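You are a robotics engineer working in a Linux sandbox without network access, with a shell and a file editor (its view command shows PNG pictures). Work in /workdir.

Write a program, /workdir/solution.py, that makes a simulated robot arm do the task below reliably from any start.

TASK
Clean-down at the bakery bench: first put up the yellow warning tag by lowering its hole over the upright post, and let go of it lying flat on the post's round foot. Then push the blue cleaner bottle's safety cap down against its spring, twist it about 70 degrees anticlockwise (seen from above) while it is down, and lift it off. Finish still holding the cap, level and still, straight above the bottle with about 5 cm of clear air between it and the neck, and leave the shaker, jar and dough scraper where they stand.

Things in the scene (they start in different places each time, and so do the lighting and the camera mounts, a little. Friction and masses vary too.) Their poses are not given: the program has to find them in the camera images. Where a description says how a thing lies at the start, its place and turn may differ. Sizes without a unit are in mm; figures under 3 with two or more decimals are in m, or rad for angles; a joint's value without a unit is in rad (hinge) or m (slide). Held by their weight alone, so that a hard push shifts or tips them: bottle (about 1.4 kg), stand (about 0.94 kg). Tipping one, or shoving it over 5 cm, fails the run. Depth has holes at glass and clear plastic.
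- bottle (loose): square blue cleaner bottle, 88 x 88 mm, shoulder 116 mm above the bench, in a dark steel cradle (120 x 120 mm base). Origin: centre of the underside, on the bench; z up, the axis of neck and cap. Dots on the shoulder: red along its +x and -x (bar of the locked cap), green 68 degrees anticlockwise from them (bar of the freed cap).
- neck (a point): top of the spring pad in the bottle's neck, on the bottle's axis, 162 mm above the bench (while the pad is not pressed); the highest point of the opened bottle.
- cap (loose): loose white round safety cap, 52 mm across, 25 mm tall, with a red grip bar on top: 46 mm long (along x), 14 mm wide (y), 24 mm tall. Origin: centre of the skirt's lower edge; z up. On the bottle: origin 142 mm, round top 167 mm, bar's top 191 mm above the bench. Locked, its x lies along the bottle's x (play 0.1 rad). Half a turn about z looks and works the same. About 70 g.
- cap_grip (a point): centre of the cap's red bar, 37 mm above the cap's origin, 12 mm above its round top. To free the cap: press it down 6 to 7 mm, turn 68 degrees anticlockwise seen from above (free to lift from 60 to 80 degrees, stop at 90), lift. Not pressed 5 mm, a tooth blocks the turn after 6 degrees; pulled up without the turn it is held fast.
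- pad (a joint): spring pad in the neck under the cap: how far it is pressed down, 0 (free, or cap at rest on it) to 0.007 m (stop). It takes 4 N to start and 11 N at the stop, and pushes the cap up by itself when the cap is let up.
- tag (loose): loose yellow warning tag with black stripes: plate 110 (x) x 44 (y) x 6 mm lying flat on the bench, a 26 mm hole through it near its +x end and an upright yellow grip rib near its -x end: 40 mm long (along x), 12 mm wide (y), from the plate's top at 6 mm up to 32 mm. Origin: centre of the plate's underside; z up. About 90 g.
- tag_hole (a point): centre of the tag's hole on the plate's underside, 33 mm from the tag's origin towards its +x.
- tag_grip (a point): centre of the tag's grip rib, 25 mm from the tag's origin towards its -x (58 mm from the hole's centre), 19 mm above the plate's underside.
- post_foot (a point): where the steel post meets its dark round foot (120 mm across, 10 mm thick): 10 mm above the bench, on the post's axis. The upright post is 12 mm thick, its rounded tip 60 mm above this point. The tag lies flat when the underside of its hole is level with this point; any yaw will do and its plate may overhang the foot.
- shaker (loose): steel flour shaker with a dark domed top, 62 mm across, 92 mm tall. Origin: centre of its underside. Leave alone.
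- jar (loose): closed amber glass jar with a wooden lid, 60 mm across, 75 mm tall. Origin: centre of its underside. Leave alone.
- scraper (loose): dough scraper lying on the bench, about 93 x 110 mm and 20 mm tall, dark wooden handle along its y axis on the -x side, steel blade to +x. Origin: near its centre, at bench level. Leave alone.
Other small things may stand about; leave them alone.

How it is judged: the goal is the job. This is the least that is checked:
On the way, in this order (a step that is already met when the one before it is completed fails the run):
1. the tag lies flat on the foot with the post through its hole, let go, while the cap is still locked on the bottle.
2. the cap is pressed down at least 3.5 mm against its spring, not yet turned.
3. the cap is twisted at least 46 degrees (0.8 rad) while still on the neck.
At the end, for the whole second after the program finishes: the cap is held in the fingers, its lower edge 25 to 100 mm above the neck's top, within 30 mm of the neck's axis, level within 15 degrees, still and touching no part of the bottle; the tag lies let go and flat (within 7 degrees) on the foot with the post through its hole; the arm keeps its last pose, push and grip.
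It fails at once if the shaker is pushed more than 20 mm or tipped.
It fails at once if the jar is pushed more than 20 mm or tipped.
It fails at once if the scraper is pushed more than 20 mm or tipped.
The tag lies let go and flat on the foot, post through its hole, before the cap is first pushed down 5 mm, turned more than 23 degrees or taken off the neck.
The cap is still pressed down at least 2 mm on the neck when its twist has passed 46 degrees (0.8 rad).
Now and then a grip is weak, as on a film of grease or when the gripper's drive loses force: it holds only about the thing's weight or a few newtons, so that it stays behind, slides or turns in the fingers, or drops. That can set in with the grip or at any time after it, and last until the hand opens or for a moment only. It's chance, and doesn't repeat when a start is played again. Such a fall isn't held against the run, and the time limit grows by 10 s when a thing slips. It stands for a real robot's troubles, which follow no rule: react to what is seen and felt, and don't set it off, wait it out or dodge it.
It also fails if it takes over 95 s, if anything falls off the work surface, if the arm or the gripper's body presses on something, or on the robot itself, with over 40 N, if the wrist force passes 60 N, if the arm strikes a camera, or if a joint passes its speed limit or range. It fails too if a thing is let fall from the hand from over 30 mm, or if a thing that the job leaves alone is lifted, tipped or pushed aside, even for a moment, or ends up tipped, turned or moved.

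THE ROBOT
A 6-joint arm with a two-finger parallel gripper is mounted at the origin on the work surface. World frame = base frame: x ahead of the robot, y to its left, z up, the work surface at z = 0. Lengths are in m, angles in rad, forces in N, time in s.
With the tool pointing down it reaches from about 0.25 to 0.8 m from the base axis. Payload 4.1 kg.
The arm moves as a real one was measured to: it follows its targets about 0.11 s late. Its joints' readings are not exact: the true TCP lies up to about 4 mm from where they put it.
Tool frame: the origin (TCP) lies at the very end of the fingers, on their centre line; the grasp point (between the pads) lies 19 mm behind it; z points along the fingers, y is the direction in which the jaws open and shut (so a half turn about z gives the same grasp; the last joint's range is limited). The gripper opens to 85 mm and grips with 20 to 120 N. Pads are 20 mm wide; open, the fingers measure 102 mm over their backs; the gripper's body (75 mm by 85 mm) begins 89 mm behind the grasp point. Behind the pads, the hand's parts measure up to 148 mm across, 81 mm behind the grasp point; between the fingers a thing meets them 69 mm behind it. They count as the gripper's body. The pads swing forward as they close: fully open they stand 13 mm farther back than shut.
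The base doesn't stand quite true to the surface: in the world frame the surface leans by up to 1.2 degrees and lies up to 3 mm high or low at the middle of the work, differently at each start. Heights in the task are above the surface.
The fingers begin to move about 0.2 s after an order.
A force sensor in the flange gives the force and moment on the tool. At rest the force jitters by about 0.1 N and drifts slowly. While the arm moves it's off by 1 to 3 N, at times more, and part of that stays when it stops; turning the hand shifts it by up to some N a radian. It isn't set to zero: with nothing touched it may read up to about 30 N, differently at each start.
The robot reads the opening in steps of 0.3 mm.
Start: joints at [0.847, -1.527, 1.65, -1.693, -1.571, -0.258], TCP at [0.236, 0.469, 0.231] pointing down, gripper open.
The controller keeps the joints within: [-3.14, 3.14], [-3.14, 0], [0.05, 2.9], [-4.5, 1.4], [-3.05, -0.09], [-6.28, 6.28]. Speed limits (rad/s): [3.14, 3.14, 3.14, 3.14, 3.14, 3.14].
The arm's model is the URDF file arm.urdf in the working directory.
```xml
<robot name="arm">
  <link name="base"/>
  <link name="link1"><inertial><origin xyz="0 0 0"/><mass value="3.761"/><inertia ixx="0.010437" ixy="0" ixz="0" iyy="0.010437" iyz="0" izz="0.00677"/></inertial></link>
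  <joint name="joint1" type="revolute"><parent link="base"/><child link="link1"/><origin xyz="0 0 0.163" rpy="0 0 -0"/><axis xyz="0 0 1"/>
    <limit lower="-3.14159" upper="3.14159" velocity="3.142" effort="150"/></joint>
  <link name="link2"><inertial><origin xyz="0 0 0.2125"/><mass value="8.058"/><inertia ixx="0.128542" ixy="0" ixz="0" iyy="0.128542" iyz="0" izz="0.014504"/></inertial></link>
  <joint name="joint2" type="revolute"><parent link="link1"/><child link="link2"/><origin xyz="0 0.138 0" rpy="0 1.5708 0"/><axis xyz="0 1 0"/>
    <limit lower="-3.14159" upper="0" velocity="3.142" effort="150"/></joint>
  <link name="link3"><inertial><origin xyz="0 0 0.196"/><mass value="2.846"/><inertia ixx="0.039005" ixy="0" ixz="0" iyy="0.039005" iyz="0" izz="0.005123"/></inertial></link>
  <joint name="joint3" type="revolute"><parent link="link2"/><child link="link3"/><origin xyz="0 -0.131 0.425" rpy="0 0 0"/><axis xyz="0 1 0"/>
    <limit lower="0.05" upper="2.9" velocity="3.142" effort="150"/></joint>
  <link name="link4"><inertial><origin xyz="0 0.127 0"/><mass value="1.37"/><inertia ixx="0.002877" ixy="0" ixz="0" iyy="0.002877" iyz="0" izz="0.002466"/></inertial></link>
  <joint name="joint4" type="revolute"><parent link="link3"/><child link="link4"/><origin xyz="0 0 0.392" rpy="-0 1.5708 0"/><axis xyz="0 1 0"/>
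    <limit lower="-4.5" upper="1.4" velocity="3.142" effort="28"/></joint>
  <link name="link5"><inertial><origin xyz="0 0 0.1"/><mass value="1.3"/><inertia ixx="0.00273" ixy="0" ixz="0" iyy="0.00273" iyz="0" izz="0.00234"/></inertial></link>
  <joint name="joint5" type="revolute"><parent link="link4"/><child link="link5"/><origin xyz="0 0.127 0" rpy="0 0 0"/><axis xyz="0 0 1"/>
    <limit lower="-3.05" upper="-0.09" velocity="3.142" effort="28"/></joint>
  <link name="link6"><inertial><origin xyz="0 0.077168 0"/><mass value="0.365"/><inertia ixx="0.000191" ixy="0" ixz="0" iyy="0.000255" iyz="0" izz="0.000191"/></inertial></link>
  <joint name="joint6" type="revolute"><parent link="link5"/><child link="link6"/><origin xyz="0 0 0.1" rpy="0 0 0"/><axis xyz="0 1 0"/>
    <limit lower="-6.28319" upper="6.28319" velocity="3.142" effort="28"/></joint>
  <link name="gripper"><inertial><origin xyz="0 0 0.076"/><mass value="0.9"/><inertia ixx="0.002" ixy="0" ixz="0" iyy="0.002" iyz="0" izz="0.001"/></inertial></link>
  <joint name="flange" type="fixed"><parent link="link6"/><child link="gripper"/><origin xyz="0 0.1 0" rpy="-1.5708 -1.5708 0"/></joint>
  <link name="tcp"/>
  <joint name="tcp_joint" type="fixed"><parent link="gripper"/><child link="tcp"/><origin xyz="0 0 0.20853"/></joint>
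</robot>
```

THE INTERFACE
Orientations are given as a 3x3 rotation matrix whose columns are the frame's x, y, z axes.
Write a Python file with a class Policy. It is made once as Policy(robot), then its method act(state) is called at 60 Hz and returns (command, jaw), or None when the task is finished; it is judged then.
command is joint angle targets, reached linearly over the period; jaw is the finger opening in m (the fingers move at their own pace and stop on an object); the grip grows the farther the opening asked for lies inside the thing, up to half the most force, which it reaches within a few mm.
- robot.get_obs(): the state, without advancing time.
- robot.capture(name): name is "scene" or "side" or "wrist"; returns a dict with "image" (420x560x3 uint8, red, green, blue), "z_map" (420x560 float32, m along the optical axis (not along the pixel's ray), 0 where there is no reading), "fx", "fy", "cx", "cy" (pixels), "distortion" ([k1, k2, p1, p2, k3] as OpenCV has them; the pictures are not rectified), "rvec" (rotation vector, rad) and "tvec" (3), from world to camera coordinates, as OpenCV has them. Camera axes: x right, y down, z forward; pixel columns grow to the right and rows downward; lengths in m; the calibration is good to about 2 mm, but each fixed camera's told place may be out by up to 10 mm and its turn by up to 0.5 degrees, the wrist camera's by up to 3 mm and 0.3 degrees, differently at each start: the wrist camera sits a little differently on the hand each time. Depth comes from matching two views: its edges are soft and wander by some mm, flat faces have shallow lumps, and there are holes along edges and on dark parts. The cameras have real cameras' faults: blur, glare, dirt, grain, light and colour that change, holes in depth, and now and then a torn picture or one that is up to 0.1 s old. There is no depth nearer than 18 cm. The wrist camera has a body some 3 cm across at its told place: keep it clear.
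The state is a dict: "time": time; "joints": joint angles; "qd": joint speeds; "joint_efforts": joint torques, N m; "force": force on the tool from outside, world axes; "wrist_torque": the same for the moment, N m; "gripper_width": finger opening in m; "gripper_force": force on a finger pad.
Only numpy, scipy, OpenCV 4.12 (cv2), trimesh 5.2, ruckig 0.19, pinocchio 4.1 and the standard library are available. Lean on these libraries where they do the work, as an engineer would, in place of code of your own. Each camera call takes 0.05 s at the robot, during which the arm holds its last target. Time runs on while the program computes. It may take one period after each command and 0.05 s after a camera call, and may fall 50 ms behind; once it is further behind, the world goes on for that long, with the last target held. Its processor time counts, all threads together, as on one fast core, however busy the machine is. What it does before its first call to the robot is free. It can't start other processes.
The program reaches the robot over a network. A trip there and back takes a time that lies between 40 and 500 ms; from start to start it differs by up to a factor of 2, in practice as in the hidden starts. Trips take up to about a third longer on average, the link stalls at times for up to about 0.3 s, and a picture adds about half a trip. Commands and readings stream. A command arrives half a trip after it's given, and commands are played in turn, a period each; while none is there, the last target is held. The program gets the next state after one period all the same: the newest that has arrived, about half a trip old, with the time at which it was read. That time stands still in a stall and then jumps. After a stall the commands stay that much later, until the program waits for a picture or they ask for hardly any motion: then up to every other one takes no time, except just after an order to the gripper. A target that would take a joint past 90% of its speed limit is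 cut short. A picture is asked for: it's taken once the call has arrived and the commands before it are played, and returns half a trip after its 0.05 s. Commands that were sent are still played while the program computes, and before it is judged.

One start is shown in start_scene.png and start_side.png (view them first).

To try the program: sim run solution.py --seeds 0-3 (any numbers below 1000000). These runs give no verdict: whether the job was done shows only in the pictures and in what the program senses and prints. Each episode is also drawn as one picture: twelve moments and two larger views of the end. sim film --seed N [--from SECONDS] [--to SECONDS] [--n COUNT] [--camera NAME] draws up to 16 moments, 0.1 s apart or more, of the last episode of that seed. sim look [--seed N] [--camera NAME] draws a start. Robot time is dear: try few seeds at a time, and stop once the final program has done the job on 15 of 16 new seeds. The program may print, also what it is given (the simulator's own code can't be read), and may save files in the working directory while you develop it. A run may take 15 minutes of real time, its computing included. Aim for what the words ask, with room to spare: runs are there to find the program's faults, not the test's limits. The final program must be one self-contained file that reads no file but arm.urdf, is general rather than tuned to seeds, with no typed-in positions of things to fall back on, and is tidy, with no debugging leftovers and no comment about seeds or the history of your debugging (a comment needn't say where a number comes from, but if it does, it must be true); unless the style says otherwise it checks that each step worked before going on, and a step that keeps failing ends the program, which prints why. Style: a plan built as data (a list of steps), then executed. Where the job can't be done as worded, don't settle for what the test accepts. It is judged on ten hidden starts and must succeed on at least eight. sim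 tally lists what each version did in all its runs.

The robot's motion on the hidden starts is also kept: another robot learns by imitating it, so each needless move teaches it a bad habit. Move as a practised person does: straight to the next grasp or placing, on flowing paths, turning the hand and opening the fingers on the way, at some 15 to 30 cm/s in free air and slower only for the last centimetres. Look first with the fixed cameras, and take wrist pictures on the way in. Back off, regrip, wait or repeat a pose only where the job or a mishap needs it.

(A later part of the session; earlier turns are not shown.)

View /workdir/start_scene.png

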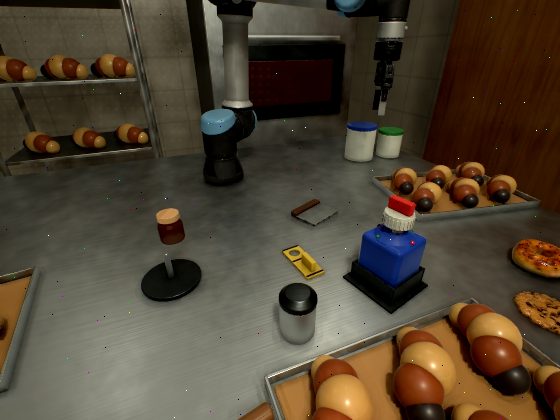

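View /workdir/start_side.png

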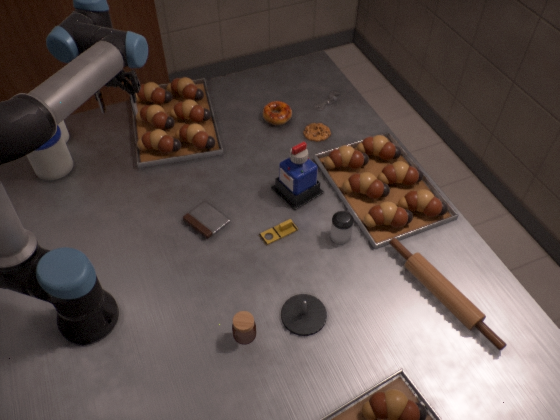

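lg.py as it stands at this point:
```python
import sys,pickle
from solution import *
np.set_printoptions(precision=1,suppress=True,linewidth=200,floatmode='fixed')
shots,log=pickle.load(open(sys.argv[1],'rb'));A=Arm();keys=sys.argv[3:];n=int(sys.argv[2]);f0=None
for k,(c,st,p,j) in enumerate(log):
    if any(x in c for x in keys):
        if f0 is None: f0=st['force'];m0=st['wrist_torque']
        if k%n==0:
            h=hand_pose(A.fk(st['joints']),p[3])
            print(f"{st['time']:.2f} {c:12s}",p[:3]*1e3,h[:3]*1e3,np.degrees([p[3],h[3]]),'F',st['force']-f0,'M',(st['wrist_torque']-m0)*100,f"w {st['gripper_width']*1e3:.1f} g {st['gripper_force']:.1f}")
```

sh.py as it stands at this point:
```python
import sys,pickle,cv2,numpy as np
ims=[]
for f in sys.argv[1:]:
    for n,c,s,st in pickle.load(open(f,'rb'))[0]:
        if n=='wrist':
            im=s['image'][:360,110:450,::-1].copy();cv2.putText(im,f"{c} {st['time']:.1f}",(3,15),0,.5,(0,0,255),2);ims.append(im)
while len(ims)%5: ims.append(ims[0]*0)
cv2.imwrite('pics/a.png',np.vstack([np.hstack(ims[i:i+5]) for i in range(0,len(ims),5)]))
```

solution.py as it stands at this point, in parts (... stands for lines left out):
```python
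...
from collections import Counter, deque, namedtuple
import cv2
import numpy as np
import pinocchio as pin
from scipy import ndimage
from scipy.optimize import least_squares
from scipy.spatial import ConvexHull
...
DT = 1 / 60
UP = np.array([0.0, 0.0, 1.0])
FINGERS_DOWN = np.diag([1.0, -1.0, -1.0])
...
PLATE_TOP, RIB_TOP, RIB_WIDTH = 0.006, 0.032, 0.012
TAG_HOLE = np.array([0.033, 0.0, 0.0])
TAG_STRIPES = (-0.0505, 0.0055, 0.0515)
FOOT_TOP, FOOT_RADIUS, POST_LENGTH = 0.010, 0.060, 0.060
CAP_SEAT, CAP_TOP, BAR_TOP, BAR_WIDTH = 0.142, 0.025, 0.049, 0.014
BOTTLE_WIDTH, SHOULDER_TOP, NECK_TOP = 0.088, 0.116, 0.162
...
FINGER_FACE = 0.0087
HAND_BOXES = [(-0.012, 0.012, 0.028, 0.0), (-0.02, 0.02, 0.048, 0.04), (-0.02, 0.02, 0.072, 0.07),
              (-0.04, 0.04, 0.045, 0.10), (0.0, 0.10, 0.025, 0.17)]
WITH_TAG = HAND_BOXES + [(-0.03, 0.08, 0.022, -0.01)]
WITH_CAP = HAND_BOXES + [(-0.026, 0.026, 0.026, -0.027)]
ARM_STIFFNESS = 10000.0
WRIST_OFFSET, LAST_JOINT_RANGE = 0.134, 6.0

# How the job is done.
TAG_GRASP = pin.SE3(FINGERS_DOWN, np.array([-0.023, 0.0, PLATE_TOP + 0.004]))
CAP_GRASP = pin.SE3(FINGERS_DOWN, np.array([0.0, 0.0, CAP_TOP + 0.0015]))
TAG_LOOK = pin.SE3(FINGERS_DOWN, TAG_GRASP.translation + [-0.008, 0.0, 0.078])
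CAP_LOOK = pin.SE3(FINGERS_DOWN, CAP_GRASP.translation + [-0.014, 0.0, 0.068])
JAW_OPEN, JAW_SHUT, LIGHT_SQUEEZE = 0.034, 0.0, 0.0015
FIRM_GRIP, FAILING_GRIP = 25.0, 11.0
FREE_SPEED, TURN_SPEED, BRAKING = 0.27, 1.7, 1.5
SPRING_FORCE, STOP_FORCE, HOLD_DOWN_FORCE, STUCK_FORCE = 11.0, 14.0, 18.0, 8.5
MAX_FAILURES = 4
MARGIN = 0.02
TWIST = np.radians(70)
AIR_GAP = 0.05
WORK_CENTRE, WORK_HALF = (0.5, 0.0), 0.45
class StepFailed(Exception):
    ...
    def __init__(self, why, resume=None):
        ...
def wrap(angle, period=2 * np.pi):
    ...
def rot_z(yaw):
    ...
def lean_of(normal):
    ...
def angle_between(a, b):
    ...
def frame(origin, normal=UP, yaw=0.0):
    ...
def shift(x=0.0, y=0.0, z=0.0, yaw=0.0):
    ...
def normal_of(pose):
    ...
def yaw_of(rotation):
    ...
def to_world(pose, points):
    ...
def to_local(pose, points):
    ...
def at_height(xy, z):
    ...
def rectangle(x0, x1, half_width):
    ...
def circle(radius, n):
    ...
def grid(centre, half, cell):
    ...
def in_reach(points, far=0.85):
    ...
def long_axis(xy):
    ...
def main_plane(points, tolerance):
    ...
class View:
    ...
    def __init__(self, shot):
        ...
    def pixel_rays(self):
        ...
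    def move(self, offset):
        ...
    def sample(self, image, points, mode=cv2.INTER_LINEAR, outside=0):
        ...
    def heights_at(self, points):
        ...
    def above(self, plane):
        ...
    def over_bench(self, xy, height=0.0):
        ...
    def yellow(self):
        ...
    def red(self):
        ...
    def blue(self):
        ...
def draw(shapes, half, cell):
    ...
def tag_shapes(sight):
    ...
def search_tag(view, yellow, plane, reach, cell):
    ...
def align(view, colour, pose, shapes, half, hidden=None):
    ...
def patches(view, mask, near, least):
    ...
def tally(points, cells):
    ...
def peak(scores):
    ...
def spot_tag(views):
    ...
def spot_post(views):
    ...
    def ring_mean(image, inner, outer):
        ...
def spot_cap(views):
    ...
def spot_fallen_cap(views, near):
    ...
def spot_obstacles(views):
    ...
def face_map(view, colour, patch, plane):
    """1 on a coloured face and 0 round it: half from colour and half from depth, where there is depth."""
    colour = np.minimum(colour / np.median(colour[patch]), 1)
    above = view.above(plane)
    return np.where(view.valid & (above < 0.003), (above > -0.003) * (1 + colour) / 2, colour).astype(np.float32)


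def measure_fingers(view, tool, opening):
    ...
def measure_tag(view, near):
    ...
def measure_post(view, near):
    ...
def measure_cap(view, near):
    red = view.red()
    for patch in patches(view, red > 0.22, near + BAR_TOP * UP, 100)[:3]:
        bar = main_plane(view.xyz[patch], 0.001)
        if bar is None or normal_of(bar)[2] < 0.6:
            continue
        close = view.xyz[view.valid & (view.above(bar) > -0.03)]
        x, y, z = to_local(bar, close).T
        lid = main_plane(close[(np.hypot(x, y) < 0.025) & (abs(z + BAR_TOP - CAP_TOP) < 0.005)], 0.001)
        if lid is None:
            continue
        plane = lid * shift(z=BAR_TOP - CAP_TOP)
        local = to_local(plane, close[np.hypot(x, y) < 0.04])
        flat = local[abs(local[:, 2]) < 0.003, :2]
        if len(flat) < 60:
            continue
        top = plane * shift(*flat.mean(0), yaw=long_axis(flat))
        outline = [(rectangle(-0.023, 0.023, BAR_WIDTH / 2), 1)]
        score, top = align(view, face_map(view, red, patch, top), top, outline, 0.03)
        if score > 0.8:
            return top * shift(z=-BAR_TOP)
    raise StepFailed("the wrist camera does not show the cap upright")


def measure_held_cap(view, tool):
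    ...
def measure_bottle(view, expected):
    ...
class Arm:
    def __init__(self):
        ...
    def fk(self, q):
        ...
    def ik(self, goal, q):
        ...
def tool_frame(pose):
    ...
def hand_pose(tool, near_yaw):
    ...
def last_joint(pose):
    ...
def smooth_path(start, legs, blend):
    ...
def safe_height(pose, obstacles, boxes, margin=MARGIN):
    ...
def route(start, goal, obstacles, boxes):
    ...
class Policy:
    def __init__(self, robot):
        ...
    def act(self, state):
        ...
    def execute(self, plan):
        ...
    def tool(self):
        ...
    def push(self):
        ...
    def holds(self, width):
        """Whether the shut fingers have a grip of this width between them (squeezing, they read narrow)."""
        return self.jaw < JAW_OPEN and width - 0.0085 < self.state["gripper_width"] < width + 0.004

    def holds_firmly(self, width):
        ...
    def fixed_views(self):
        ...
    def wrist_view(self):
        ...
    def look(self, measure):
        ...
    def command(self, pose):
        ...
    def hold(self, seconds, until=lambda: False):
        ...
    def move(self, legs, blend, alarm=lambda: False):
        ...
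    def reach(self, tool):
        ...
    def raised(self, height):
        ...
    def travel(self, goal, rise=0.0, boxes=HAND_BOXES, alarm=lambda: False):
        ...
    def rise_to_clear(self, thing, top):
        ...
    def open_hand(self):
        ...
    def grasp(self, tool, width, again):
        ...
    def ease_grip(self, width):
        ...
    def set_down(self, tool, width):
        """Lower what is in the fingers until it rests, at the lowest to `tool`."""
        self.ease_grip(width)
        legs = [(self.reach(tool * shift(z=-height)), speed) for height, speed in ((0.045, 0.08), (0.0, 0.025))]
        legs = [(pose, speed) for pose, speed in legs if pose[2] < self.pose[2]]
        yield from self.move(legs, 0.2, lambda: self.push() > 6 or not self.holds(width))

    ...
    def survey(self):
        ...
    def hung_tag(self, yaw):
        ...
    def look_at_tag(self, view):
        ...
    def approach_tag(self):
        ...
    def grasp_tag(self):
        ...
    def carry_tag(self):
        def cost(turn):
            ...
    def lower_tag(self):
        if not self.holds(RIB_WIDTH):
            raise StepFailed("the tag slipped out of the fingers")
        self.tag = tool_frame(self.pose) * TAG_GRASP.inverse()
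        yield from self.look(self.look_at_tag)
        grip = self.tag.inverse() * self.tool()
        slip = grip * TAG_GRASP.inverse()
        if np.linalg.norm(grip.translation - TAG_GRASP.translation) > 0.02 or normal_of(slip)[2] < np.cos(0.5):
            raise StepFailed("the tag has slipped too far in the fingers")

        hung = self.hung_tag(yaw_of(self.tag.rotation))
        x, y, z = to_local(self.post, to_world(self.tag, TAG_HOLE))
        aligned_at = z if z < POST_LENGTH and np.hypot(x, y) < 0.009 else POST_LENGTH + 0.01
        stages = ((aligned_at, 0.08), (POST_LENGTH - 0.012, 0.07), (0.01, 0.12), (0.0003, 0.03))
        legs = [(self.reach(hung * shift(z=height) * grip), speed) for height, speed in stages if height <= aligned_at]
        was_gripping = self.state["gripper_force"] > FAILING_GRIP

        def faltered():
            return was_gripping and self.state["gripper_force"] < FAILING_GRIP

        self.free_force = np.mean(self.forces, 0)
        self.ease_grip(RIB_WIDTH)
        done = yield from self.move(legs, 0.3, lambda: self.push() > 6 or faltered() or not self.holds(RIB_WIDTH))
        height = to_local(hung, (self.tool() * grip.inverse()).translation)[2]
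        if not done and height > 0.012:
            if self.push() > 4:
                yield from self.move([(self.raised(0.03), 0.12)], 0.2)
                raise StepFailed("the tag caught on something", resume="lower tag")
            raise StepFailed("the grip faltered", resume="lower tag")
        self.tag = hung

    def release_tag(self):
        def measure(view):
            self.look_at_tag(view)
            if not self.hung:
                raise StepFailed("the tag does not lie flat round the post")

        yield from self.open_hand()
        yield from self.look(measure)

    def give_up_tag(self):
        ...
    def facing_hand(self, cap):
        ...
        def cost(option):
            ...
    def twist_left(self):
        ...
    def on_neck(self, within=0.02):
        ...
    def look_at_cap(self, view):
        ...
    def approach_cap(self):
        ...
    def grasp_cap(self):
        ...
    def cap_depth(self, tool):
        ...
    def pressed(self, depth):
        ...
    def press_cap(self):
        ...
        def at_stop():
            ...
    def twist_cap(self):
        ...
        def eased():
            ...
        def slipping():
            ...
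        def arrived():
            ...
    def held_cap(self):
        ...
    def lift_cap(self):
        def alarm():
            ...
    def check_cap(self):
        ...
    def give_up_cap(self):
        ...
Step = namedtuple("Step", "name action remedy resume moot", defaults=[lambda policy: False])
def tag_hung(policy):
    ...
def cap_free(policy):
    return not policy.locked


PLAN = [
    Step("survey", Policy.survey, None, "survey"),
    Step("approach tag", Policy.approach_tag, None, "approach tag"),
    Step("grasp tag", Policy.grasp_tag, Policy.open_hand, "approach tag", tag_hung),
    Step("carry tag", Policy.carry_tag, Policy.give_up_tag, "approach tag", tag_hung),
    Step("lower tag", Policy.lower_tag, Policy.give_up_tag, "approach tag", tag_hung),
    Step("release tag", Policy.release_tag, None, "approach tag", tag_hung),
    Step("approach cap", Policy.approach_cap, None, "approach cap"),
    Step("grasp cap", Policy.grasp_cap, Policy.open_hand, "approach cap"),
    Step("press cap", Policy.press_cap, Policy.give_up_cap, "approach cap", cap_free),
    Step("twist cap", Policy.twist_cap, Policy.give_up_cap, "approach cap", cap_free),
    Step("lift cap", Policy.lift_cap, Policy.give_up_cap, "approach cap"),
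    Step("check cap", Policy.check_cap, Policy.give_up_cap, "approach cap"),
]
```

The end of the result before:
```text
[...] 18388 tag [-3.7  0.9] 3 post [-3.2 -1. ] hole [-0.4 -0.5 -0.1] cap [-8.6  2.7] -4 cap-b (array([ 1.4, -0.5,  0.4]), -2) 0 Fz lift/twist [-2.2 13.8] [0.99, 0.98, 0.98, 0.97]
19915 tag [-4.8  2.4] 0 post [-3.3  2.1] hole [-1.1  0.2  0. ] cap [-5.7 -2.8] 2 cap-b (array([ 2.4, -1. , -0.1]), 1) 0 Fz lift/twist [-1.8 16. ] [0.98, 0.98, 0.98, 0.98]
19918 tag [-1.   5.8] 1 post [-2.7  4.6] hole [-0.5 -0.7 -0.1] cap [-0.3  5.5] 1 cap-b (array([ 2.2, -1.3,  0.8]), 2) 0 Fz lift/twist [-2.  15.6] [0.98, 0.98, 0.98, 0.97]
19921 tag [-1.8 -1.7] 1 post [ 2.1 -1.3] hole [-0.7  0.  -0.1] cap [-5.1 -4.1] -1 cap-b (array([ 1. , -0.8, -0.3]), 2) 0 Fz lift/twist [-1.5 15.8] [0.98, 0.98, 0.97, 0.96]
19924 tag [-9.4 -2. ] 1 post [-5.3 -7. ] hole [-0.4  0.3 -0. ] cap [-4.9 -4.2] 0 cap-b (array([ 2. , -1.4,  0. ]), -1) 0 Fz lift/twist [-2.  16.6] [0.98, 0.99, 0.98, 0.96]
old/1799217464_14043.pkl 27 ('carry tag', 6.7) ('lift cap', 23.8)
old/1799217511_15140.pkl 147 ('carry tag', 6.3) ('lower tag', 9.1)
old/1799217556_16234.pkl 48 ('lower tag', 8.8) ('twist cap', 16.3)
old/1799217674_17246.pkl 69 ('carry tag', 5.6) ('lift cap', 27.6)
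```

```bash
cd /workdir; python3 - <<'E'
from solution import *
import pickle,glob
R=[]
for f in glob.glob('old/*18385*')+glob.glob('old/*9990*'):
  for n,c,s,st in pickle.load(open(f,'rb'))[0]:
    if c=='approach cap':
      v=View(s);r=v.red();im=s['image'][...,::-1].copy();m=im.copy();m[~v.valid]=0;m[(r>.2)&(abs(v.height-.116)<.014)]=(0,255,0)
      R.append(cv2.resize(np.vstack([im[110:260,210:360],m[110:260,210:360]]),None,fx=3,fy=3,interpolation=0))
cv2.imwrite('pics/a.png',np.hstack(R))
s=open('solution.py').read()
a='''        if not done and height > 0.012:
'''
assert a in s
s=s.replace(a,a+'''            if not self.holds(RIB_WIDTH):
                raise StepFailed("the tag slipped out of the fingers")
''')
open('solution.py','w').write(s)
E
mk(){ (cat inj.txt; echo "MISHAPS=$1") | sed 's/s.jaw!=JAW_SHUT/s.jaw==JAW_OPEN/' > i.txt; ./mkdev.sh i.txt; sim run dev.py --seeds $2 | grep -v measure_fing ; }
mk '[("lower tag",0.25,.0125,.08),("lift cap",0.7,.0145,.07)]' 37; python3 lg.py runs/* 5 lower release
```

View /workdir/pics/a.png

```text
seed 37: ran (34.63 s, 0.47 s of it while the program computed)
  peaks (forces smoothed over 0.04 s; joint_speed as a share of its limit): {'wrist_N': 37.03, 'joint_speed': 0.54}
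  printed:
    0.00 survey
    0.57 approach tag
          measure_tag (array([457.7, -95.3,   0.7]), 160.6, array([-1.1,  0.6]))
    3.92 grasp tag
    5.57 carry tag
    7.63 lower tag
          measure_tag (array([699.4, 145.1,  91.4]), -124.7, array([-0.,  0.]))
          measure_post (array([674.2, 111. ,   8.3]), 0.0, array([-1.6,  0.5]))
       INJECT lower tag 0.0125
    'lower tag' failed: the grip faltered. Going on from 'lower tag'.
    8.62 lower tag
          measure_tag (array([701.8, 135.8,  12. ]), -140.0, array([-12. ,   9.1]))
          measure_post (array([674.2, 111.2,   8.2]), -0.0, array([-1.6,  0.6]))
    'lower tag' failed: the tag has slipped too far in the fingers. Going on from 'approach tag'.
    13.74 approach tag
          measure_tag (array([702.5, 135.8,   7.4]), -141.2, array([-1.6,  0.5]))
          measure_post (array([674.1, 111. ,   8.5]), 0.0, array([-1.5,  0.5]))
    18.48 approach cap
          measure_cap (array([ 460.8, -244.3,  145.5]), -168.8, array([-1. ,  0.7]))
          measure_bottle (array([ 462.8, -242.7,  145.5]), -167.6, array([-1.2,  0.8]))
    21.33 grasp cap
    22.83 press cap
    23.85 twist cap
    24.98 lift cap
       INJECT lift cap 0.0145
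    26.17 check cap
          measure_held_cap (np.float64(0.014677746690782966), np.float64(0.006235660030759113))
    'check cap' failed: the cap does not sit firm and level in the fingers. Going on from 'approach cap'.
    29.07 approach cap
          measure_cap (array([ 459.9, -244.5,  145.3]), 85.2, array([-1.3,  0.9]))
          measure_bottle (array([ 459.7, -244. ,  145.3]), -167.2, array([-1.5,  0.6]))
    30.32 grasp cap
    31.82 lift cap
    32.83 check cap
          measure_held_cap (np.float64(0.0020995009001734404), np.float64(0.006036681669834714))
    Done: the tag is on the post and the cap is held above the bottle.
    log runs/1799218011_26350.pkl t 32.9333
seed 37 drawn, picture: /workdir/pics/film_35_37.png
1 run
7.63 lower tag    [711.5 163.6 102.0] [706.1 157.5 101.6] [235.6 233.8] F [0.0 0.0 0.0] M [0.0 0.0 0.0] w 8.2 g 61.7
7.72 lower tag    [711.5 163.6 102.0] [709.8 161.8 101.7] [235.6 235.0] F [ 0.1  0.0 -0.1] M [-4.3  3.7 -0.5] w 8.2 g 61.7
8.12 lower tag    [711.4 163.5 101.7] [711.5 163.6 101.9] [235.6 235.6] F [-0.1 -0.2 -0.5] M [-10.9   9.6  -1.0] w 8.2 g 61.7
8.20 lower tag    [710.5 162.7  99.3] [711.5 163.6 101.9] [235.6 235.6] F [-0.2 -0.0 -0.8] M [-10.8   9.5  -0.7] w 8.2 g 61.7
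8.28 lower tag    [708.5 161.1  94.3] [711.5 163.5 101.9] [235.6 235.6] F [-0.2 -0.1 -0.5] M [-11.9   9.6  -0.7] w 8.2 g 61.7
8.37 lower tag    [706.6 159.5  88.4] [711.3 163.4 101.4] [235.6 235.6] F [-0.4  0.1 -0.4] M [-10.7   8.4  -2.5] w 8.2 g 61.7
8.45 lower tag    [705.8 158.7  82.5] [710.4 162.6  99.2] [235.6 235.6] F [-0.2 -0.4  0.6] M [-9.6  8.9 -1.2] w 10.6 g 23.6
8.53 lower tag    [705.6 158.5  76.7] [708.7 161.2  94.7] [235.6 235.6] F [ 0.1  0.0 -0.1] M [-7.5 10.8 -2.1] w 11.3 g 15.4
8.62 lower tag    [705.6 158.4  74.9] [707.0 159.8  89.1] [235.6 235.6] F [0.2 0.8 0.9] M [-9.1 11.6 -3.6] w 11.9 g 0.2
8.70 lower tag    [705.6 158.4  74.9] [706.1 159.0  83.3] [235.6 235.6] F [-0.1  0.2  0.7] M [-6.1  9.4 -2.3] w 10.6 g 0.0
9.11 lower tag    [705.6 158.4  75.1] [705.6 158.4  74.9] [235.6 235.6] F [0.1 0.4 0.4] M [-5.8  8.9 -3.0] w 10.6 g 0.0
9.19 lower tag    [705.6 158.4  76.5] [705.6 158.4  74.9] [235.6 235.6] F [0.1 0.3 0.3] M [-6.6  9.2 -2.7] w 10.6 g 0.0
9.28 lower tag    [705.1 158.0  80.7] [705.6 158.4  74.9] [235.4 235.6] F [0.1 0.5 0.3] M [-6.5  8.3 -3.9] w 10.6 g 0.0
9.36 lower tag    [702.6 155.2  87.3] [705.5 158.4  75.1] [234.6 235.6] F [-0.2  0.1  0.1] M [-6.4 10.2 -4.0] w 10.6 g 0.0
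9.44 lower tag    [696.4 148.1  93.9] [705.5 158.4  76.6] [232.5 235.6] F [ 0.0  0.3 -0.2] M [-5.0  8.3 -2.4] w 10.6 g 0.0
9.53 lower tag    [686.0 136.1  98.3] [704.8 157.7  80.4] [229.0 235.3] F [ 0.7  0.8 -0.6] M [-1.2  3.1 -2.1] w 10.6 g 0.0
9.61 lower tag    [672.6 120.7  99.8] [702.3 155.0  86.3] [224.6 234.5] F [ 0.7 -0.3 -0.7] M [ 3.0 -0.6 -3.7] w 10.6 g 0.0
9.69 lower tag    [658.0 103.9  99.9] [696.6 148.3  92.7] [219.7 232.5] F [0.5 1.7 0.7] M [ 3.9 -0.3 -0.9] w 10.6 g 0.0
9.78 lower tag    [643.3  86.9  99.4] [687.0 137.1  97.3] [214.8 229.3] F [-1.0  0.6  1.3] M [-2.2  3.9  1.8] w 10.6 g 0.0
9.86 lower tag    [628.6  69.9  98.4] [674.4 122.4  99.4] [209.9 225.0] F [0.0 0.1 1.3] M [-8.3 11.4  4.9] w 10.6 g 0.0
9.94 lower tag    [613.9  52.9  96.9] [660.2 105.9  99.8] [205.0 220.3] F [ 0.5 -0.3 -0.5] M [-14.4  17.7   8.5] w 10.6 g 0.0
10.03 lower tag    [599.2  36.0  95.2] [645.6  89.0  99.5] [200.2 215.5] F [-1.2 -1.5  1.3] M [-18.0  22.3  13.1] w 10.6 g 0.0
10.11 lower tag    [584.6  19.0  93.4] [630.9  72.0  98.6] [195.3 210.6] F [ 0.5 -0.3 -0.2] M [-20.7  25.2  16.1] w 10.6 g 0.0
10.19 lower tag    [569.9   2.1  91.6] [616.2  55.0  97.2] [190.4 205.7] F [-0.2 -0.1  0.1] M [-23.6  28.8  20.0] w 10.6 g 0.0
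10.28 lower tag    [555.2 -14.9  89.8] [601.5  38.0  95.6] [185.5 200.8] F [-0.6 -1.0  1.4] M [-24.8  32.9  25.0] w 10.6 g 0.0
10.36 lower tag    [540.5 -31.8  88.0] [586.8  21.1  93.8] [180.6 196.0] F [-1.8 -1.4  0.2] M [-26.2  37.5  28.7] w 10.6 g 0.0
10.44 lower tag    [525.8 -48.8  86.2] [572.1   4.1  92.0] [175.7 191.1] F [-1.0 -0.8  1.0] M [-27.3  41.2  33.7] w 10.6 g 0.0
10.53 lower tag    [511.4 -65.5  84.4] [557.4 -12.8  90.2] [170.9 186.2] F [-1.1 -1.1  0.0] M [-26.8  46.6  36.5] w 10.6 g 0.0
10.61 lower tag    [498.3 -80.6  82.8] [542.7 -29.8  88.4] [166.6 181.3] F [-2.8 -1.5 -0.7] M [-27.8  50.3  40.9] w 10.6 g 0.0
10.69 lower tag    [488.5 -91.9  81.6] [528.0 -46.7  86.6] [163.3 176.4] F [-2.0 -1.3 -0.5] M [-26.9  56.0  44.6] w 10.6 g 0.0
10.78 lower tag    [482.8 -98.5  80.9] [513.6 -63.3  84.8] [161.4 171.7] F [-3.4 -1.6 -1.6] M [-31.4  64.6  48.6] w 10.6 g 0.0
10.86 lower tag    [ 480.6 -101.0   80.7] [500.7 -78.2  83.2] [160.7 167.4] F [-3.9 -1.7 -0.1] M [-35.1  69.8  51.6] w 10.6 g 0.0
10.94 lower tag    [ 480.3 -101.4   80.6] [490.6 -89.8  81.9] [160.6 164.0] F [-4.0 -2.6 -0.7] M [-38.1  76.1  53.7] w 10.6 g 0.0
11.03 lower tag    [ 480.3 -101.4   80.6] [484.3 -96.9  81.2] [160.6 161.9] F [-4.5 -2.3 -0.4] M [-33.6  76.5  55.0] w 10.6 g 0.0
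11.11 lower tag    [ 480.2 -101.5   78.1] [ 481.5 -100.2   80.9] [160.6 161.0] F [-3.7 -2.0  0.9] M [-30.0  73.0  55.5] w 10.6 g 0.0
11.19 lower tag    [ 480.2 -101.6   72.0] [ 480.5 -101.2   80.7] [160.6 160.7] F [-3.7 -1.7  0.7] M [-26.1  70.8  56.0] w 10.6 g 0.0
11.28 lower tag    [ 480.1 -101.7   65.3] [ 480.4 -101.4   80.4] [160.6 160.6] F [-3.7 -1.1  1.3] M [-24.1  69.8  56.9] w 10.6 g 0.0
11.36 lower tag    [ 480.0 -101.8   58.8] [ 480.3 -101.5   77.9] [160.6 160.6] F [-3.6 -1.7  1.4] M [-23.7  70.4  56.0] w 10.6 g 0.0
11.44 lower tag    [ 480.0 -101.9   54.6] [ 480.3 -101.6   72.6] [160.6 160.6] F [-4.2 -2.8  1.3] M [-24.0  69.8  56.9] w 10.6 g 0.0
11.53 lower tag    [ 480.0 -101.9   52.4] [ 480.2 -101.7   66.2] [160.6 160.6] F [-4.0 -2.0  0.9] M [-23.8  69.4  56.0] w 10.6 g 0.0
11.61 lower tag    [ 479.9 -102.0   50.3] [ 480.0 -101.8   59.9] [160.6 160.6] F [-4.2 -1.9  0.9] M [-23.8  69.7  57.2] w 10.6 g 0.0
11.69 lower tag    [ 479.9 -102.0   48.2] [ 479.9 -101.8   55.6] [160.6 160.6] F [-4.0 -1.8  0.5] M [-24.6  69.0  56.0] w 10.6 g 0.0
11.78 lower tag    [ 479.9 -102.1   46.2] [ 479.9 -101.9   52.8] [160.6 160.6] F [-4.1 -1.8  0.2] M [-25.1  70.6  57.5] w 10.6 g 0.0
11.86 lower tag    [ 479.9 -102.1   44.1] [ 479.9 -102.0   50.6] [160.6 160.6] F [-3.8 -1.7  0.8] M [-23.5  69.1  55.8] w 10.6 g 0.0
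11.94 lower tag    [ 479.8 -102.1   42.0] [ 479.9 -102.0   48.5] [160.6 160.6] F [-3.9 -1.2  0.8] M [-24.3  69.5  56.9] w 10.6 g 0.0
12.03 lower tag    [ 479.8 -102.2   39.9] [ 479.9 -102.1   46.4] [160.6 160.6] F [-3.7 -1.8  0.7] M [-24.1  70.0  57.3] w 10.6 g 0.0
12.11 lower tag    [ 479.8 -102.2   37.8] [ 479.9 -102.1   44.4] [160.6 160.6] F [-3.9 -1.7  1.0] M [-23.4  70.1  57.1] w 10.6 g 0.0
12.19 lower tag    [ 479.8 -102.2   35.7] [ 479.8 -102.1   42.3] [160.6 160.6] F [-4.1 -2.0  0.6] M [-23.4  69.8  57.5] w 10.6 g 0.0
12.28 lower tag    [ 479.8 -102.3   33.7] [ 479.8 -102.2   40.2] [160.6 160.6] F [-3.9 -1.9  0.8] M [-23.7  69.0  56.9] w 10.6 g 0.0
12.36 lower tag    [ 479.7 -102.3   31.6] [ 479.8 -102.2   38.1] [160.6 160.6] F [-4.5 -1.7  0.6] M [-24.1  69.8  55.9] w 10.6 g 0.0
12.44 lower tag    [ 479.7 -102.4   29.5] [ 479.8 -102.2   36.0] [160.6 160.6] F [-4.1 -1.9  0.9] M [-25.1  69.5  56.9] w 10.6 g 0.0
12.53 lower tag    [ 479.7 -102.4   27.4] [ 479.8 -102.3   33.9] [160.6 160.6] F [-3.9 -1.9  0.9] M [-24.0  69.8  55.9] w 10.6 g 0.0
12.61 lower tag    [ 479.7 -102.4   25.3] [ 479.7 -102.3   31.9] [160.6 160.6] F [-4.0 -1.5  0.7] M [-23.9  70.0  57.7] w 10.6 g 0.0
12.69 lower tag    [ 479.6 -102.5   23.2] [ 479.7 -102.4   29.8] [160.6 160.6] F [-4.2 -1.7  0.2] M [-23.2  69.0  56.0] w 10.6 g 0.0
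12.78 lower tag    [ 479.6 -102.5   21.2] [ 479.7 -102.4   27.7] [160.6 160.6] F [-4.2 -1.9  0.9] M [-23.2  69.7  57.1] w 10.6 g 0.0
12.86 lower tag    [ 479.6 -102.6   19.1] [ 479.7 -102.4   25.6] [160.6 160.6] F [-4.1 -1.5  0.7] M [-24.0  70.0  56.6] w 10.6 g 0.0
12.94 lower tag    [ 479.6 -102.6   17.0] [ 479.6 -102.5   23.5] [160.6 160.6] F [-4.0 -1.4  0.7] M [-23.6  68.4  55.6] w 10.6 g 0.0
13.03 lower tag    [ 479.6 -102.6   14.9] [ 479.6 -102.5   21.4] [160.6 160.6] F [-4.0 -1.7  0.7] M [-24.6  69.1  55.9] w 10.6 g 0.0
13.11 lower tag    [ 479.5 -102.7   12.8] [ 479.6 -102.6   19.4] [160.6 160.6] F [-4.0 -1.6  0.7] M [-23.8  68.2  56.3] w 10.6 g 0.0
13.19 lower tag    [ 479.5 -102.7   11.1] [ 479.6 -102.6   17.3] [160.6 160.6] F [-3.8 -2.5  1.1] M [-23.7  68.8  56.4] w 10.6 g 0.0
13.28 lower tag    [ 479.5 -102.7   10.6] [ 479.6 -102.6   15.2] [160.6 160.6] F [-3.7 -1.8  0.5] M [-22.7  70.0  56.5] w 10.6 g 0.0
13.36 lower tag    [ 479.5 -102.7   10.6] [ 479.5 -102.7   13.1] [160.6 160.6] F [-3.7 -2.4  0.7] M [-23.2  69.9  56.5] w 10.6 g 0.0
13.44 lower tag    [ 479.5 -102.7   10.6] [ 479.5 -102.7   11.5] [160.6 160.6] F [-3.8 -1.8  0.3] M [-23.4  69.4  56.0] w 10.6 g 0.0
13.53 lower tag    [ 479.5 -102.7   10.6] [ 479.5 -102.7   10.8] [160.6 160.6] F [-3.7 -2.0  1.0] M [-24.5  68.9  56.3] w 10.6 g 0.0
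13.61 lower tag    [ 479.5 -102.7   10.6] [ 479.5 -102.7   10.7] [160.6 160.6] F [-3.8 -1.7  1.0] M [-23.4  69.5  55.5] w 10.6 g 0.0
13.69 lower tag    [ 479.5 -102.7   10.6] [ 479.5 -102.7   10.6] [160.6 160.6] F [-3.7 -1.9  0.8] M [-22.7  68.6  55.2] w 15.3 g 0.0
```

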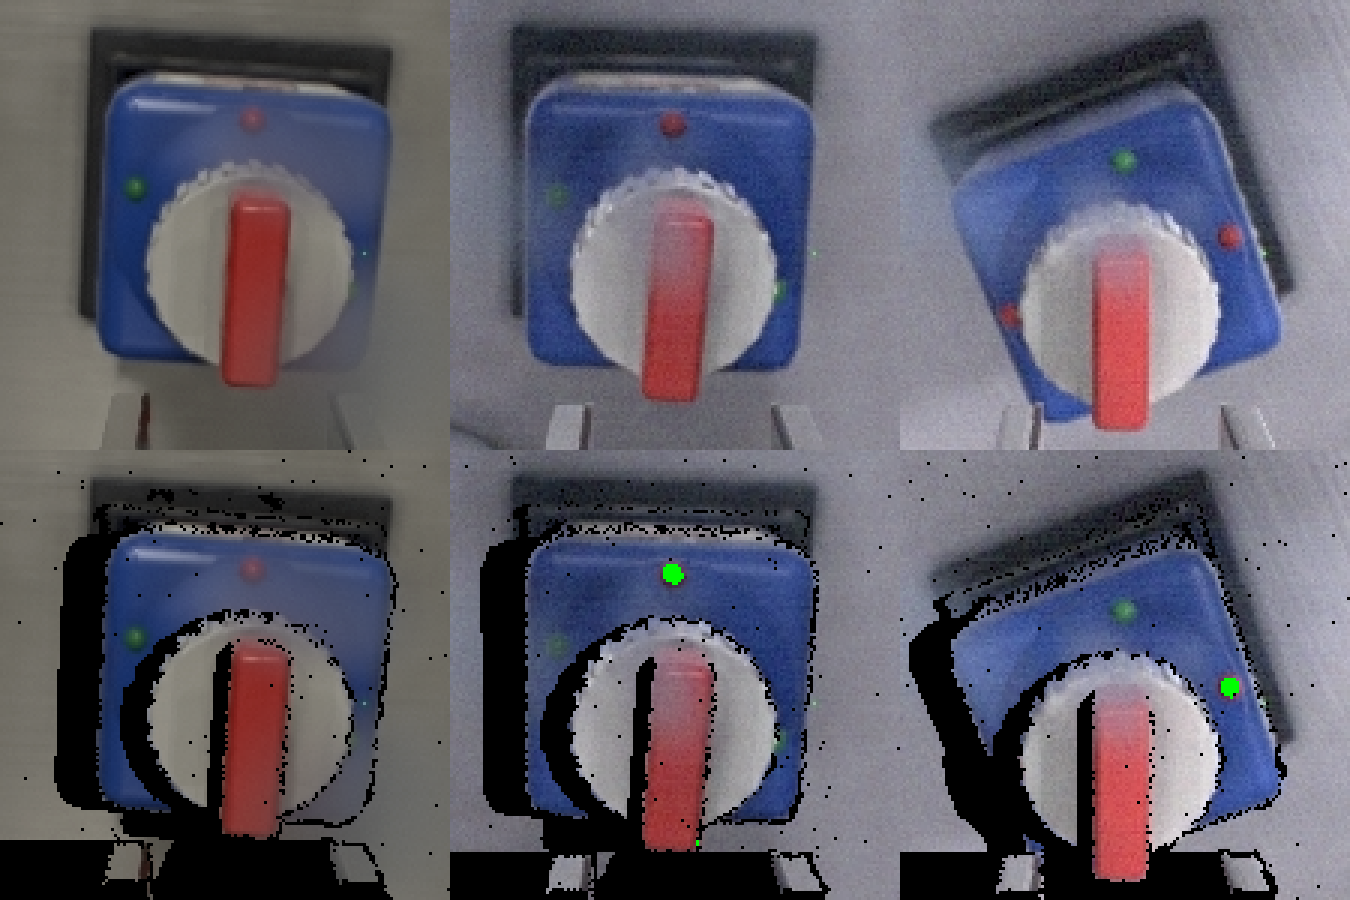

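```bash
cd /workdir; python3 lg.py runs/* 6 "check cap" | awk 'NR>12' | cut -c1-140; python3 - <<'E'
s=open('solution.py').read()
def rep(a,b):
    global s
    assert s.count(a)==1,(s.count(a),a)
    s=s.replace(a,b)
rep('0.034, 0.0, 0.0015','0.034, 0.0, 0.0018')
rep('''    for patch in patches(view, red > 0.22, near''','''    bar_like = (red > 0.22) | (abs(view.height - CAP_SEAT - BAR_TOP) < 0.004)
    for patch in patches(view, bar_like, near''')
rep('colour / np.median(colour[patch])','colour / max(np.median(colour[patch]), 0.1)')
rep('return self.jaw < JAW_OPEN and width','return self.jaw == JAW_SHUT and width')
rep('lambda: self.push() > 6 or not self.holds(width))','lambda: self.push() > 6)')
i=s.index('        was_gripping =');j=s.index('    def release_tag')
s=s[:i]+'''        if self.holds_firmly(RIB_WIDTH):
            self.ease_grip(RIB_WIDTH)

        def faltered():
            if self.jaw == JAW_SHUT:
                return not self.holds(RIB_WIDTH)
            return self.state["gripper_force"] < FAILING_GRIP

        self.free_force = np.mean(self.forces, 0)
        done = yield from self.move(legs, 0.3, lambda: self.push() > 6 or faltered())
        height = to_local(hung, (self.tool() * grip.inverse()).translation)[2]
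        if not done and height > 0.012:
            self.jaw = JAW_SHUT
            if self.push() > 4:
                yield from self.move([(self.raised(0.03), 0.12)], 0.2)
                raise StepFailed("the tag caught on something", resume="lower tag")
            yield from self.hold(0.8, lambda: self.holds_firmly(RIB_WIDTH) or not self.holds(RIB_WIDTH))
            raise StepFailed("the grip faltered", resume="lower tag" if self.holds(RIB_WIDTH) else None)
        self.tag = hung

'''+s[j:]
open('solution.py','w').write(s)
E
mv runs/* old/; python3 reg.py old/* | grep -c FAIL
mk(){ (cat inj.txt; echo "MISHAPS=$1") | sed 's/s.jaw!=JAW_SHUT/s.jaw==JAW_OPEN/' > i.txt; ./mkdev.sh i.txt; sim run dev.py --seeds $2 | grep -v measure_fing ; }
mk '[("lower tag",0.25,.0118,.1)]' 38; python3 lg.py runs/* 5 lower release;mk '[("lower tag",0.15,.014,.1)]' 39
```

```text
27.71 check cap    [ 461.6 -243.3  197.1] [ 461.6 -243.1  203.6] [262.4 262.4] F [-0.2 -0.1  0.2] M [0.7 1.3 1.5] w 12.6 g 18.0
27.81 check cap    [ 461.5 -243.4  194.6] [ 461.6 -243.2  201.1] [262.4 262.4] F [0.0 0.3 0.0] M [0.0 1.2 1.2] w 12.6 g 18.0
27.91 check cap    [ 461.5 -243.4  192.1] [ 461.6 -243.3  198.6] [262.4 262.4] F [0.5 0.1 0.5] M [-1.0  1.1  1.7] w 12.6 g 18.0
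28.01 check cap    [ 461.4 -243.5  189.6] [ 461.5 -243.3  196.1] [262.4 262.4] F [0.4 0.2 0.7] M [-0.1  1.8  0.8] w 12.6 g 18.0
28.11 check cap    [ 461.4 -243.5  187.1] [ 461.5 -243.4  193.6] [262.4 262.4] F [0.1 0.0 0.5] M [0.7 1.2 1.1] w 12.6 g 18.0
28.21 check cap    [ 461.4 -243.6  184.6] [ 461.5 -243.4  191.1] [262.4 262.4] F [-0.5  0.3  0.0] M [0.2 1.5 0.3] w 12.6 g 18.0
28.31 check cap    [ 461.3 -243.6  182.1] [ 461.4 -243.5  188.6] [262.4 262.4] F [-0.6  0.3  0.1] M [-0.3  1.0  0.4] w 12.6 g 18.0
28.41 check cap    [ 461.3 -243.7  179.6] [ 461.4 -243.5  186.1] [262.4 262.4] F [-0.1  0.3  0.5] M [0.3 2.5 0.7] w 12.6 g 18.0
28.51 check cap    [ 461.3 -243.7  177.1] [ 461.4 -243.6  183.7] [262.4 262.4] F [-1.3  1.4  5.1] M [29.6 31.3  0.1] w 12.6 g 18.4
28.61 check cap    [ 461.2 -243.8  174.6] [ 461.4 -243.7  181.5] [262.4 262.4] F [-1.7  1.6  7.1] M [46.3 49.0  0.0] w 12.6 g 18.6
28.71 check cap    [ 461.2 -243.8  174.4] [ 461.4 -243.7  179.2] [262.4 262.4] F [-2.0  2.2  9.0] M [65.0 66.0 -0.9] w 12.6 g 18.8
28.81 check cap    [ 461.2 -243.8  174.4] [ 461.5 -243.8  177.0] [262.4 262.4] F [-6.7  6.8 28.5] M [177.6 203.3  -5.2] w 12.6 g 20.4
28.91 check cap    [ 461.2 -243.8  174.4] [ 461.8 -244.1  176.9] [262.4 262.4] F [-8.5  8.9 36.2] M [232.8 267.5  -6.3] w 12.6 g 21.1
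29.01 check cap    [ 461.2 -243.8  174.4] [ 461.9 -244.2  176.9] [262.4 262.4] F [-6.8  6.3 30.1] M [172.8 211.6  -4.5] w 13.3 g 14.4
32.87 check cap    [ 461.0 -242.0  241.8] [ 461.0 -242.3  233.5] [265.2 265.2] F [-0.0  0.1  0.6] M [ 4.4 -0.4 -0.1] w 10.2 g 61.4
0
seed 38: ran (24.33 s, 0.46 s of it while the program computed)
  peaks (forces smoothed over 0.04 s; joint_speed as a share of its limit): {'wrist_N': 19.01, 'joint_speed': 0.56}
  printed:
    0.00 survey
    0.66 approach tag
          measure_tag (array([495.3,  89.3,   0.9]), -165.4, array([-1.1, -0.6]))
    3.47 grasp tag
    5.12 carry tag
    'carry tag' failed: the tag slipped out of the fingers. Going on from 'approach tag'.
    6.53 approach tag
          measure_tag (array([496.1,  86.3,   0.9]), -166.4, array([-1.3, -0.7]))
    7.62 grasp tag
    9.33 carry tag
    11.43 lower tag
          measure_tag (array([ 656.7, -160.3,   91.7]), 132.9, array([0.2, 0.1]))
          measure_post (array([ 631.8, -135.3,   16.9]), 0.0, array([-1. , -0.4]))
       INJECT lower tag 0.0118
    'lower tag' failed: the grip faltered. Going on from 'lower tag'.
    12.85 lower tag
          measure_tag (array([ 654. , -158.6,   61.7]), 133.0, array([-1. , -0.5]))
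          measure_post (array([ 632. , -135.2,   17. ]), -0.0, array([-1. , -0.4]))
    14.24 release tag
          measure_tag (array([ 654.7, -158.9,   17.7]), 133.5, array([-1.3, -0.2]))
          measure_post (array([ 632.2, -134.9,   17.1]), 0.0, array([-1. , -0.4]))
    15.08 approach cap
          measure_cap (array([643.9,  84.5, 145.6]), -170.9, array([-1.3, -0.6]))
          measure_bottle (array([646.2,  85.6, 145.2]), -172.7, array([-1.1, -0.5]))
    17.53 grasp cap
    19.03 press cap
    20.25 twist cap
    21.38 lift cap
    22.57 check cap
          measure_held_cap (np.float64(0.002064985422777714), np.float64(0.0016961505693750716))
    Done: the tag is on the post and the cap is held above the bottle.
    log runs/1799218094_27612.pkl t 22.6667
seed 38 drawn, picture: /workdir/pics/film_36_38.png
1 run
11.50 lower tag    [ 672.1 -176.0  102.0] [ 670.3 -173.2  102.5] [133.6 134.3] F [ 0.2  0.2 -0.2] M [2.9 2.1 0.3] w 7.8 g 61.5
11.93 lower tag    [ 672.0 -175.9  101.9] [ 672.1 -176.0  101.9] [133.6 133.6] F [-0.3  1.4 -0.3] M [15.5  9.2  0.6] w 7.8 g 61.5
12.02 lower tag    [ 671.1 -175.2  100.4] [ 672.1 -176.0  101.9] [133.6 133.6] F [-0.4  1.3 -0.1] M [15.3  9.7  0.3] w 7.8 g 61.5
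12.10 lower tag    [ 669.6 -174.1   96.3] [ 672.1 -175.9  101.9] [133.6 133.6] F [-0.2  1.2 -0.1] M [14.5 10.0  0.1] w 7.8 g 61.5
12.18 lower tag    [ 669.1 -173.8   90.7] [ 672.0 -175.9  101.7] [133.6 133.6] F [-0.4  0.9 -0.2] M [12.9  6.4  0.6] w 7.8 g 61.6
12.27 lower tag    [ 669.2 -173.9   84.8] [ 671.3 -175.5  100.6] [133.6 133.6] F [-0.3  0.9  0.4] M [11.1  6.8  1.1] w 9.9 g 35.1
12.35 lower tag    [ 669.2 -174.0   78.6] [ 670.2 -174.5   97.4] [133.6 133.6] F [-0.5  1.2  0.0] M [18.3 11.9  2.8] w 10.2 g 26.3
12.43 lower tag    [ 669.2 -174.1   72.8] [ 669.4 -173.9   92.4] [133.6 133.6] F [-0.2  1.4  0.7] M [20.7 13.4  3.2] w 11.9 g 3.3
12.52 lower tag    [ 669.2 -174.1   72.4] [ 669.2 -173.8   86.7] [133.6 133.6] F [-0.7  1.0 -0.2] M [17.0 12.6  2.0] w 10.6 g 20.5
12.60 lower tag    [ 669.2 -174.1   72.4] [ 669.2 -173.9   80.6] [133.6 133.6] F [-0.0  1.2  0.8] M [15.9  9.8  4.3] w 10.6 g 21.1
12.68 lower tag    [ 669.2 -174.1   72.4] [ 669.1 -174.0   74.8] [133.6 133.6] F [ 0.0  1.1 -1.1] M [16.8 12.0  3.5] w 10.6 g 21.1
12.77 lower tag    [ 669.2 -174.1   72.4] [ 669.0 -174.0   72.6] [133.6 133.6] F [-0.1  0.8 -0.0] M [15.6 11.4  2.3] w 10.6 g 21.1
12.85 lower tag    [ 669.2 -174.1   72.4] [ 669.1 -174.1   72.3] [133.6 133.6] F [-0.2  0.9  0.3] M [16.8 11.7  3.5] w 10.2 g 27.6
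12.93 lower tag    [ 669.2 -174.1   72.4] [ 669.2 -174.1   72.3] [133.6 133.6] F [-0.4  1.2  0.4] M [16.3 11.4  2.1] w 7.8 g 62.2
13.39 lower tag    [ 669.3 -174.1   72.1] [ 669.2 -174.1   72.3] [133.6 133.6] F [-0.5  1.1  0.6] M [15.5 11.5  3.1] w 7.8 g 62.2
13.47 lower tag    [ 669.4 -174.1   69.0] [ 669.2 -174.1   72.3] [133.6 133.6] F [-0.2  1.1  0.3] M [16.0 11.0  2.8] w 7.8 g 62.2
13.56 lower tag    [ 669.5 -174.2   61.2] [ 669.2 -174.1   72.3] [133.6 133.6] F [-0.3  1.0  0.3] M [16.5 11.5  2.0] w 7.8 g 62.2
13.64 lower tag    [ 669.6 -174.3   51.3] [ 669.3 -174.0   72.0] [133.6 133.6] F [-0.4  1.2  0.5] M [16.7 12.0  1.3] w 7.8 g 62.2
13.72 lower tag    [ 669.6 -174.5   42.5] [ 669.4 -174.1   69.8] [133.6 133.6] F [0.5 0.9 0.8] M [15.0  9.8  2.6] w 10.2 g 29.0
13.81 lower tag    [ 669.7 -174.6   36.9] [ 669.6 -174.2   63.5] [133.6 133.6] F [-0.0  1.2  1.2] M [16.5 10.3  2.2] w 10.2 g 26.3
13.89 lower tag    [ 669.7 -174.6   34.0] [ 669.6 -174.3   54.5] [133.6 133.6] F [-1.2  1.2 -0.3] M [16.5 10.6  3.3] w 10.2 g 26.3
13.97 lower tag    [ 669.7 -174.7   31.5] [ 669.5 -174.4   45.4] [133.6 133.6] F [-1.0  1.4  0.2] M [14.3 10.9  2.2] w 10.2 g 26.3
14.06 lower tag    [ 669.7 -174.7   29.5] [ 669.4 -174.5   38.8] [133.6 133.6] F [-0.1  1.5 -0.9] M [16.9 10.6  3.3] w 10.2 g 26.3
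14.14 lower tag    [ 669.7 -174.7   28.6] [ 669.5 -174.6   35.0] [133.6 133.6] F [-0.2  1.7  0.5] M [17.0  9.9  3.2] w 10.2 g 26.3
14.22 lower tag    [ 669.7 -174.7   28.5] [ 669.6 -174.6   32.3] [133.6 133.6] F [-0.3  1.0  0.2] M [15.9 11.8  2.3] w 10.2 g 26.3
14.31 release tag  [ 669.7 -174.7   28.5] [ 669.6 -174.7   30.1] [133.6 133.6] F [0.2 1.1 0.3] M [15.4  9.9  2.3] w 10.2 g 26.3
14.39 release tag  [ 669.7 -174.7   28.5] [ 669.6 -174.7   28.8] [133.6 133.6] F [-0.2  1.1 -0.0] M [17.4 10.6  2.4] w 10.2 g 26.3
14.47 release tag  [ 669.7 -174.7   28.5] [ 669.6 -174.7   28.5] [133.6 133.6] F [-0.2  1.2  0.1] M [16.4 10.8  1.5] w 10.2 g 26.3
14.56 release tag  [ 669.7 -174.7   28.5] [ 669.6 -174.7   28.4] [133.6 133.6] F [-0.2  1.1 -0.1] M [16.6 11.9  3.1] w 10.2 g 26.3
14.64 release tag  [ 669.7 -174.7   28.5] [ 669.7 -174.7   28.4] [133.6 133.6] F [-0.2  1.0  1.4] M [17.0 12.9  2.0] w 15.0 g 0.0
14.72 release tag  [ 669.7 -174.7   28.5] [ 669.7 -174.7   28.5] [133.6 133.6] F [-0.2  1.1  1.4] M [17.4 12.3  2.9] w 27.6 g 0.0
seed 39: ran (20.77 s, 0.35 s of it while the program computed)
  peaks (forces smoothed over 0.04 s; joint_speed as a share of its limit): {'wrist_N': 19.27, 'joint_speed': 0.54}
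  printed:
    0.00 survey
    0.66 approach tag
          measure_tag (array([566.6, -36.2,   3.4]), -165.5, array([ 0.5, -0.6]))
    4.02 grasp tag
    5.69 carry tag
    7.38 lower tag
          measure_tag (array([716. , 152.2,  91.3]), -105.5, array([ 0.1, -0.1]))
          measure_post (array([696. , 117.2,  18.7]), 0.0, array([ 0.6, -0.7]))
       INJECT lower tag 0.014
    'lower tag' failed: the grip faltered. Going on from 'approach tag'.
    9.25 approach tag
          measure_tag (array([707.7, 143. ,  19.1]), -117.2, array([ 0.6, -0.7]))
          measure_post (array([695.1, 117.3,  18.6]), -0.0, array([ 0.6, -0.7]))
    10.25 approach cap
          measure_cap (array([ 612.5, -288.2,  142.7]), 168.2, array([ 0.9, -0.7]))
          measure_bottle (array([ 614.6, -287.6,  142.7]), 169.3, array([ 0.7, -0.5]))
    13.11 grasp cap
    14.66 press cap
    16.64 twist cap
    17.79 lift cap
    19.01 check cap
          measure_held_cap (np.float64(0.0007155718700988822), np.float64(0.005409418383651943))
    Done: the tag is on the post and the cap is held above the bottle.
    log runs/1799218129_28665.pkl t 19.1083
seed 39 drawn, picture: /workdir/pics/film_37_39.png
1 run
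```

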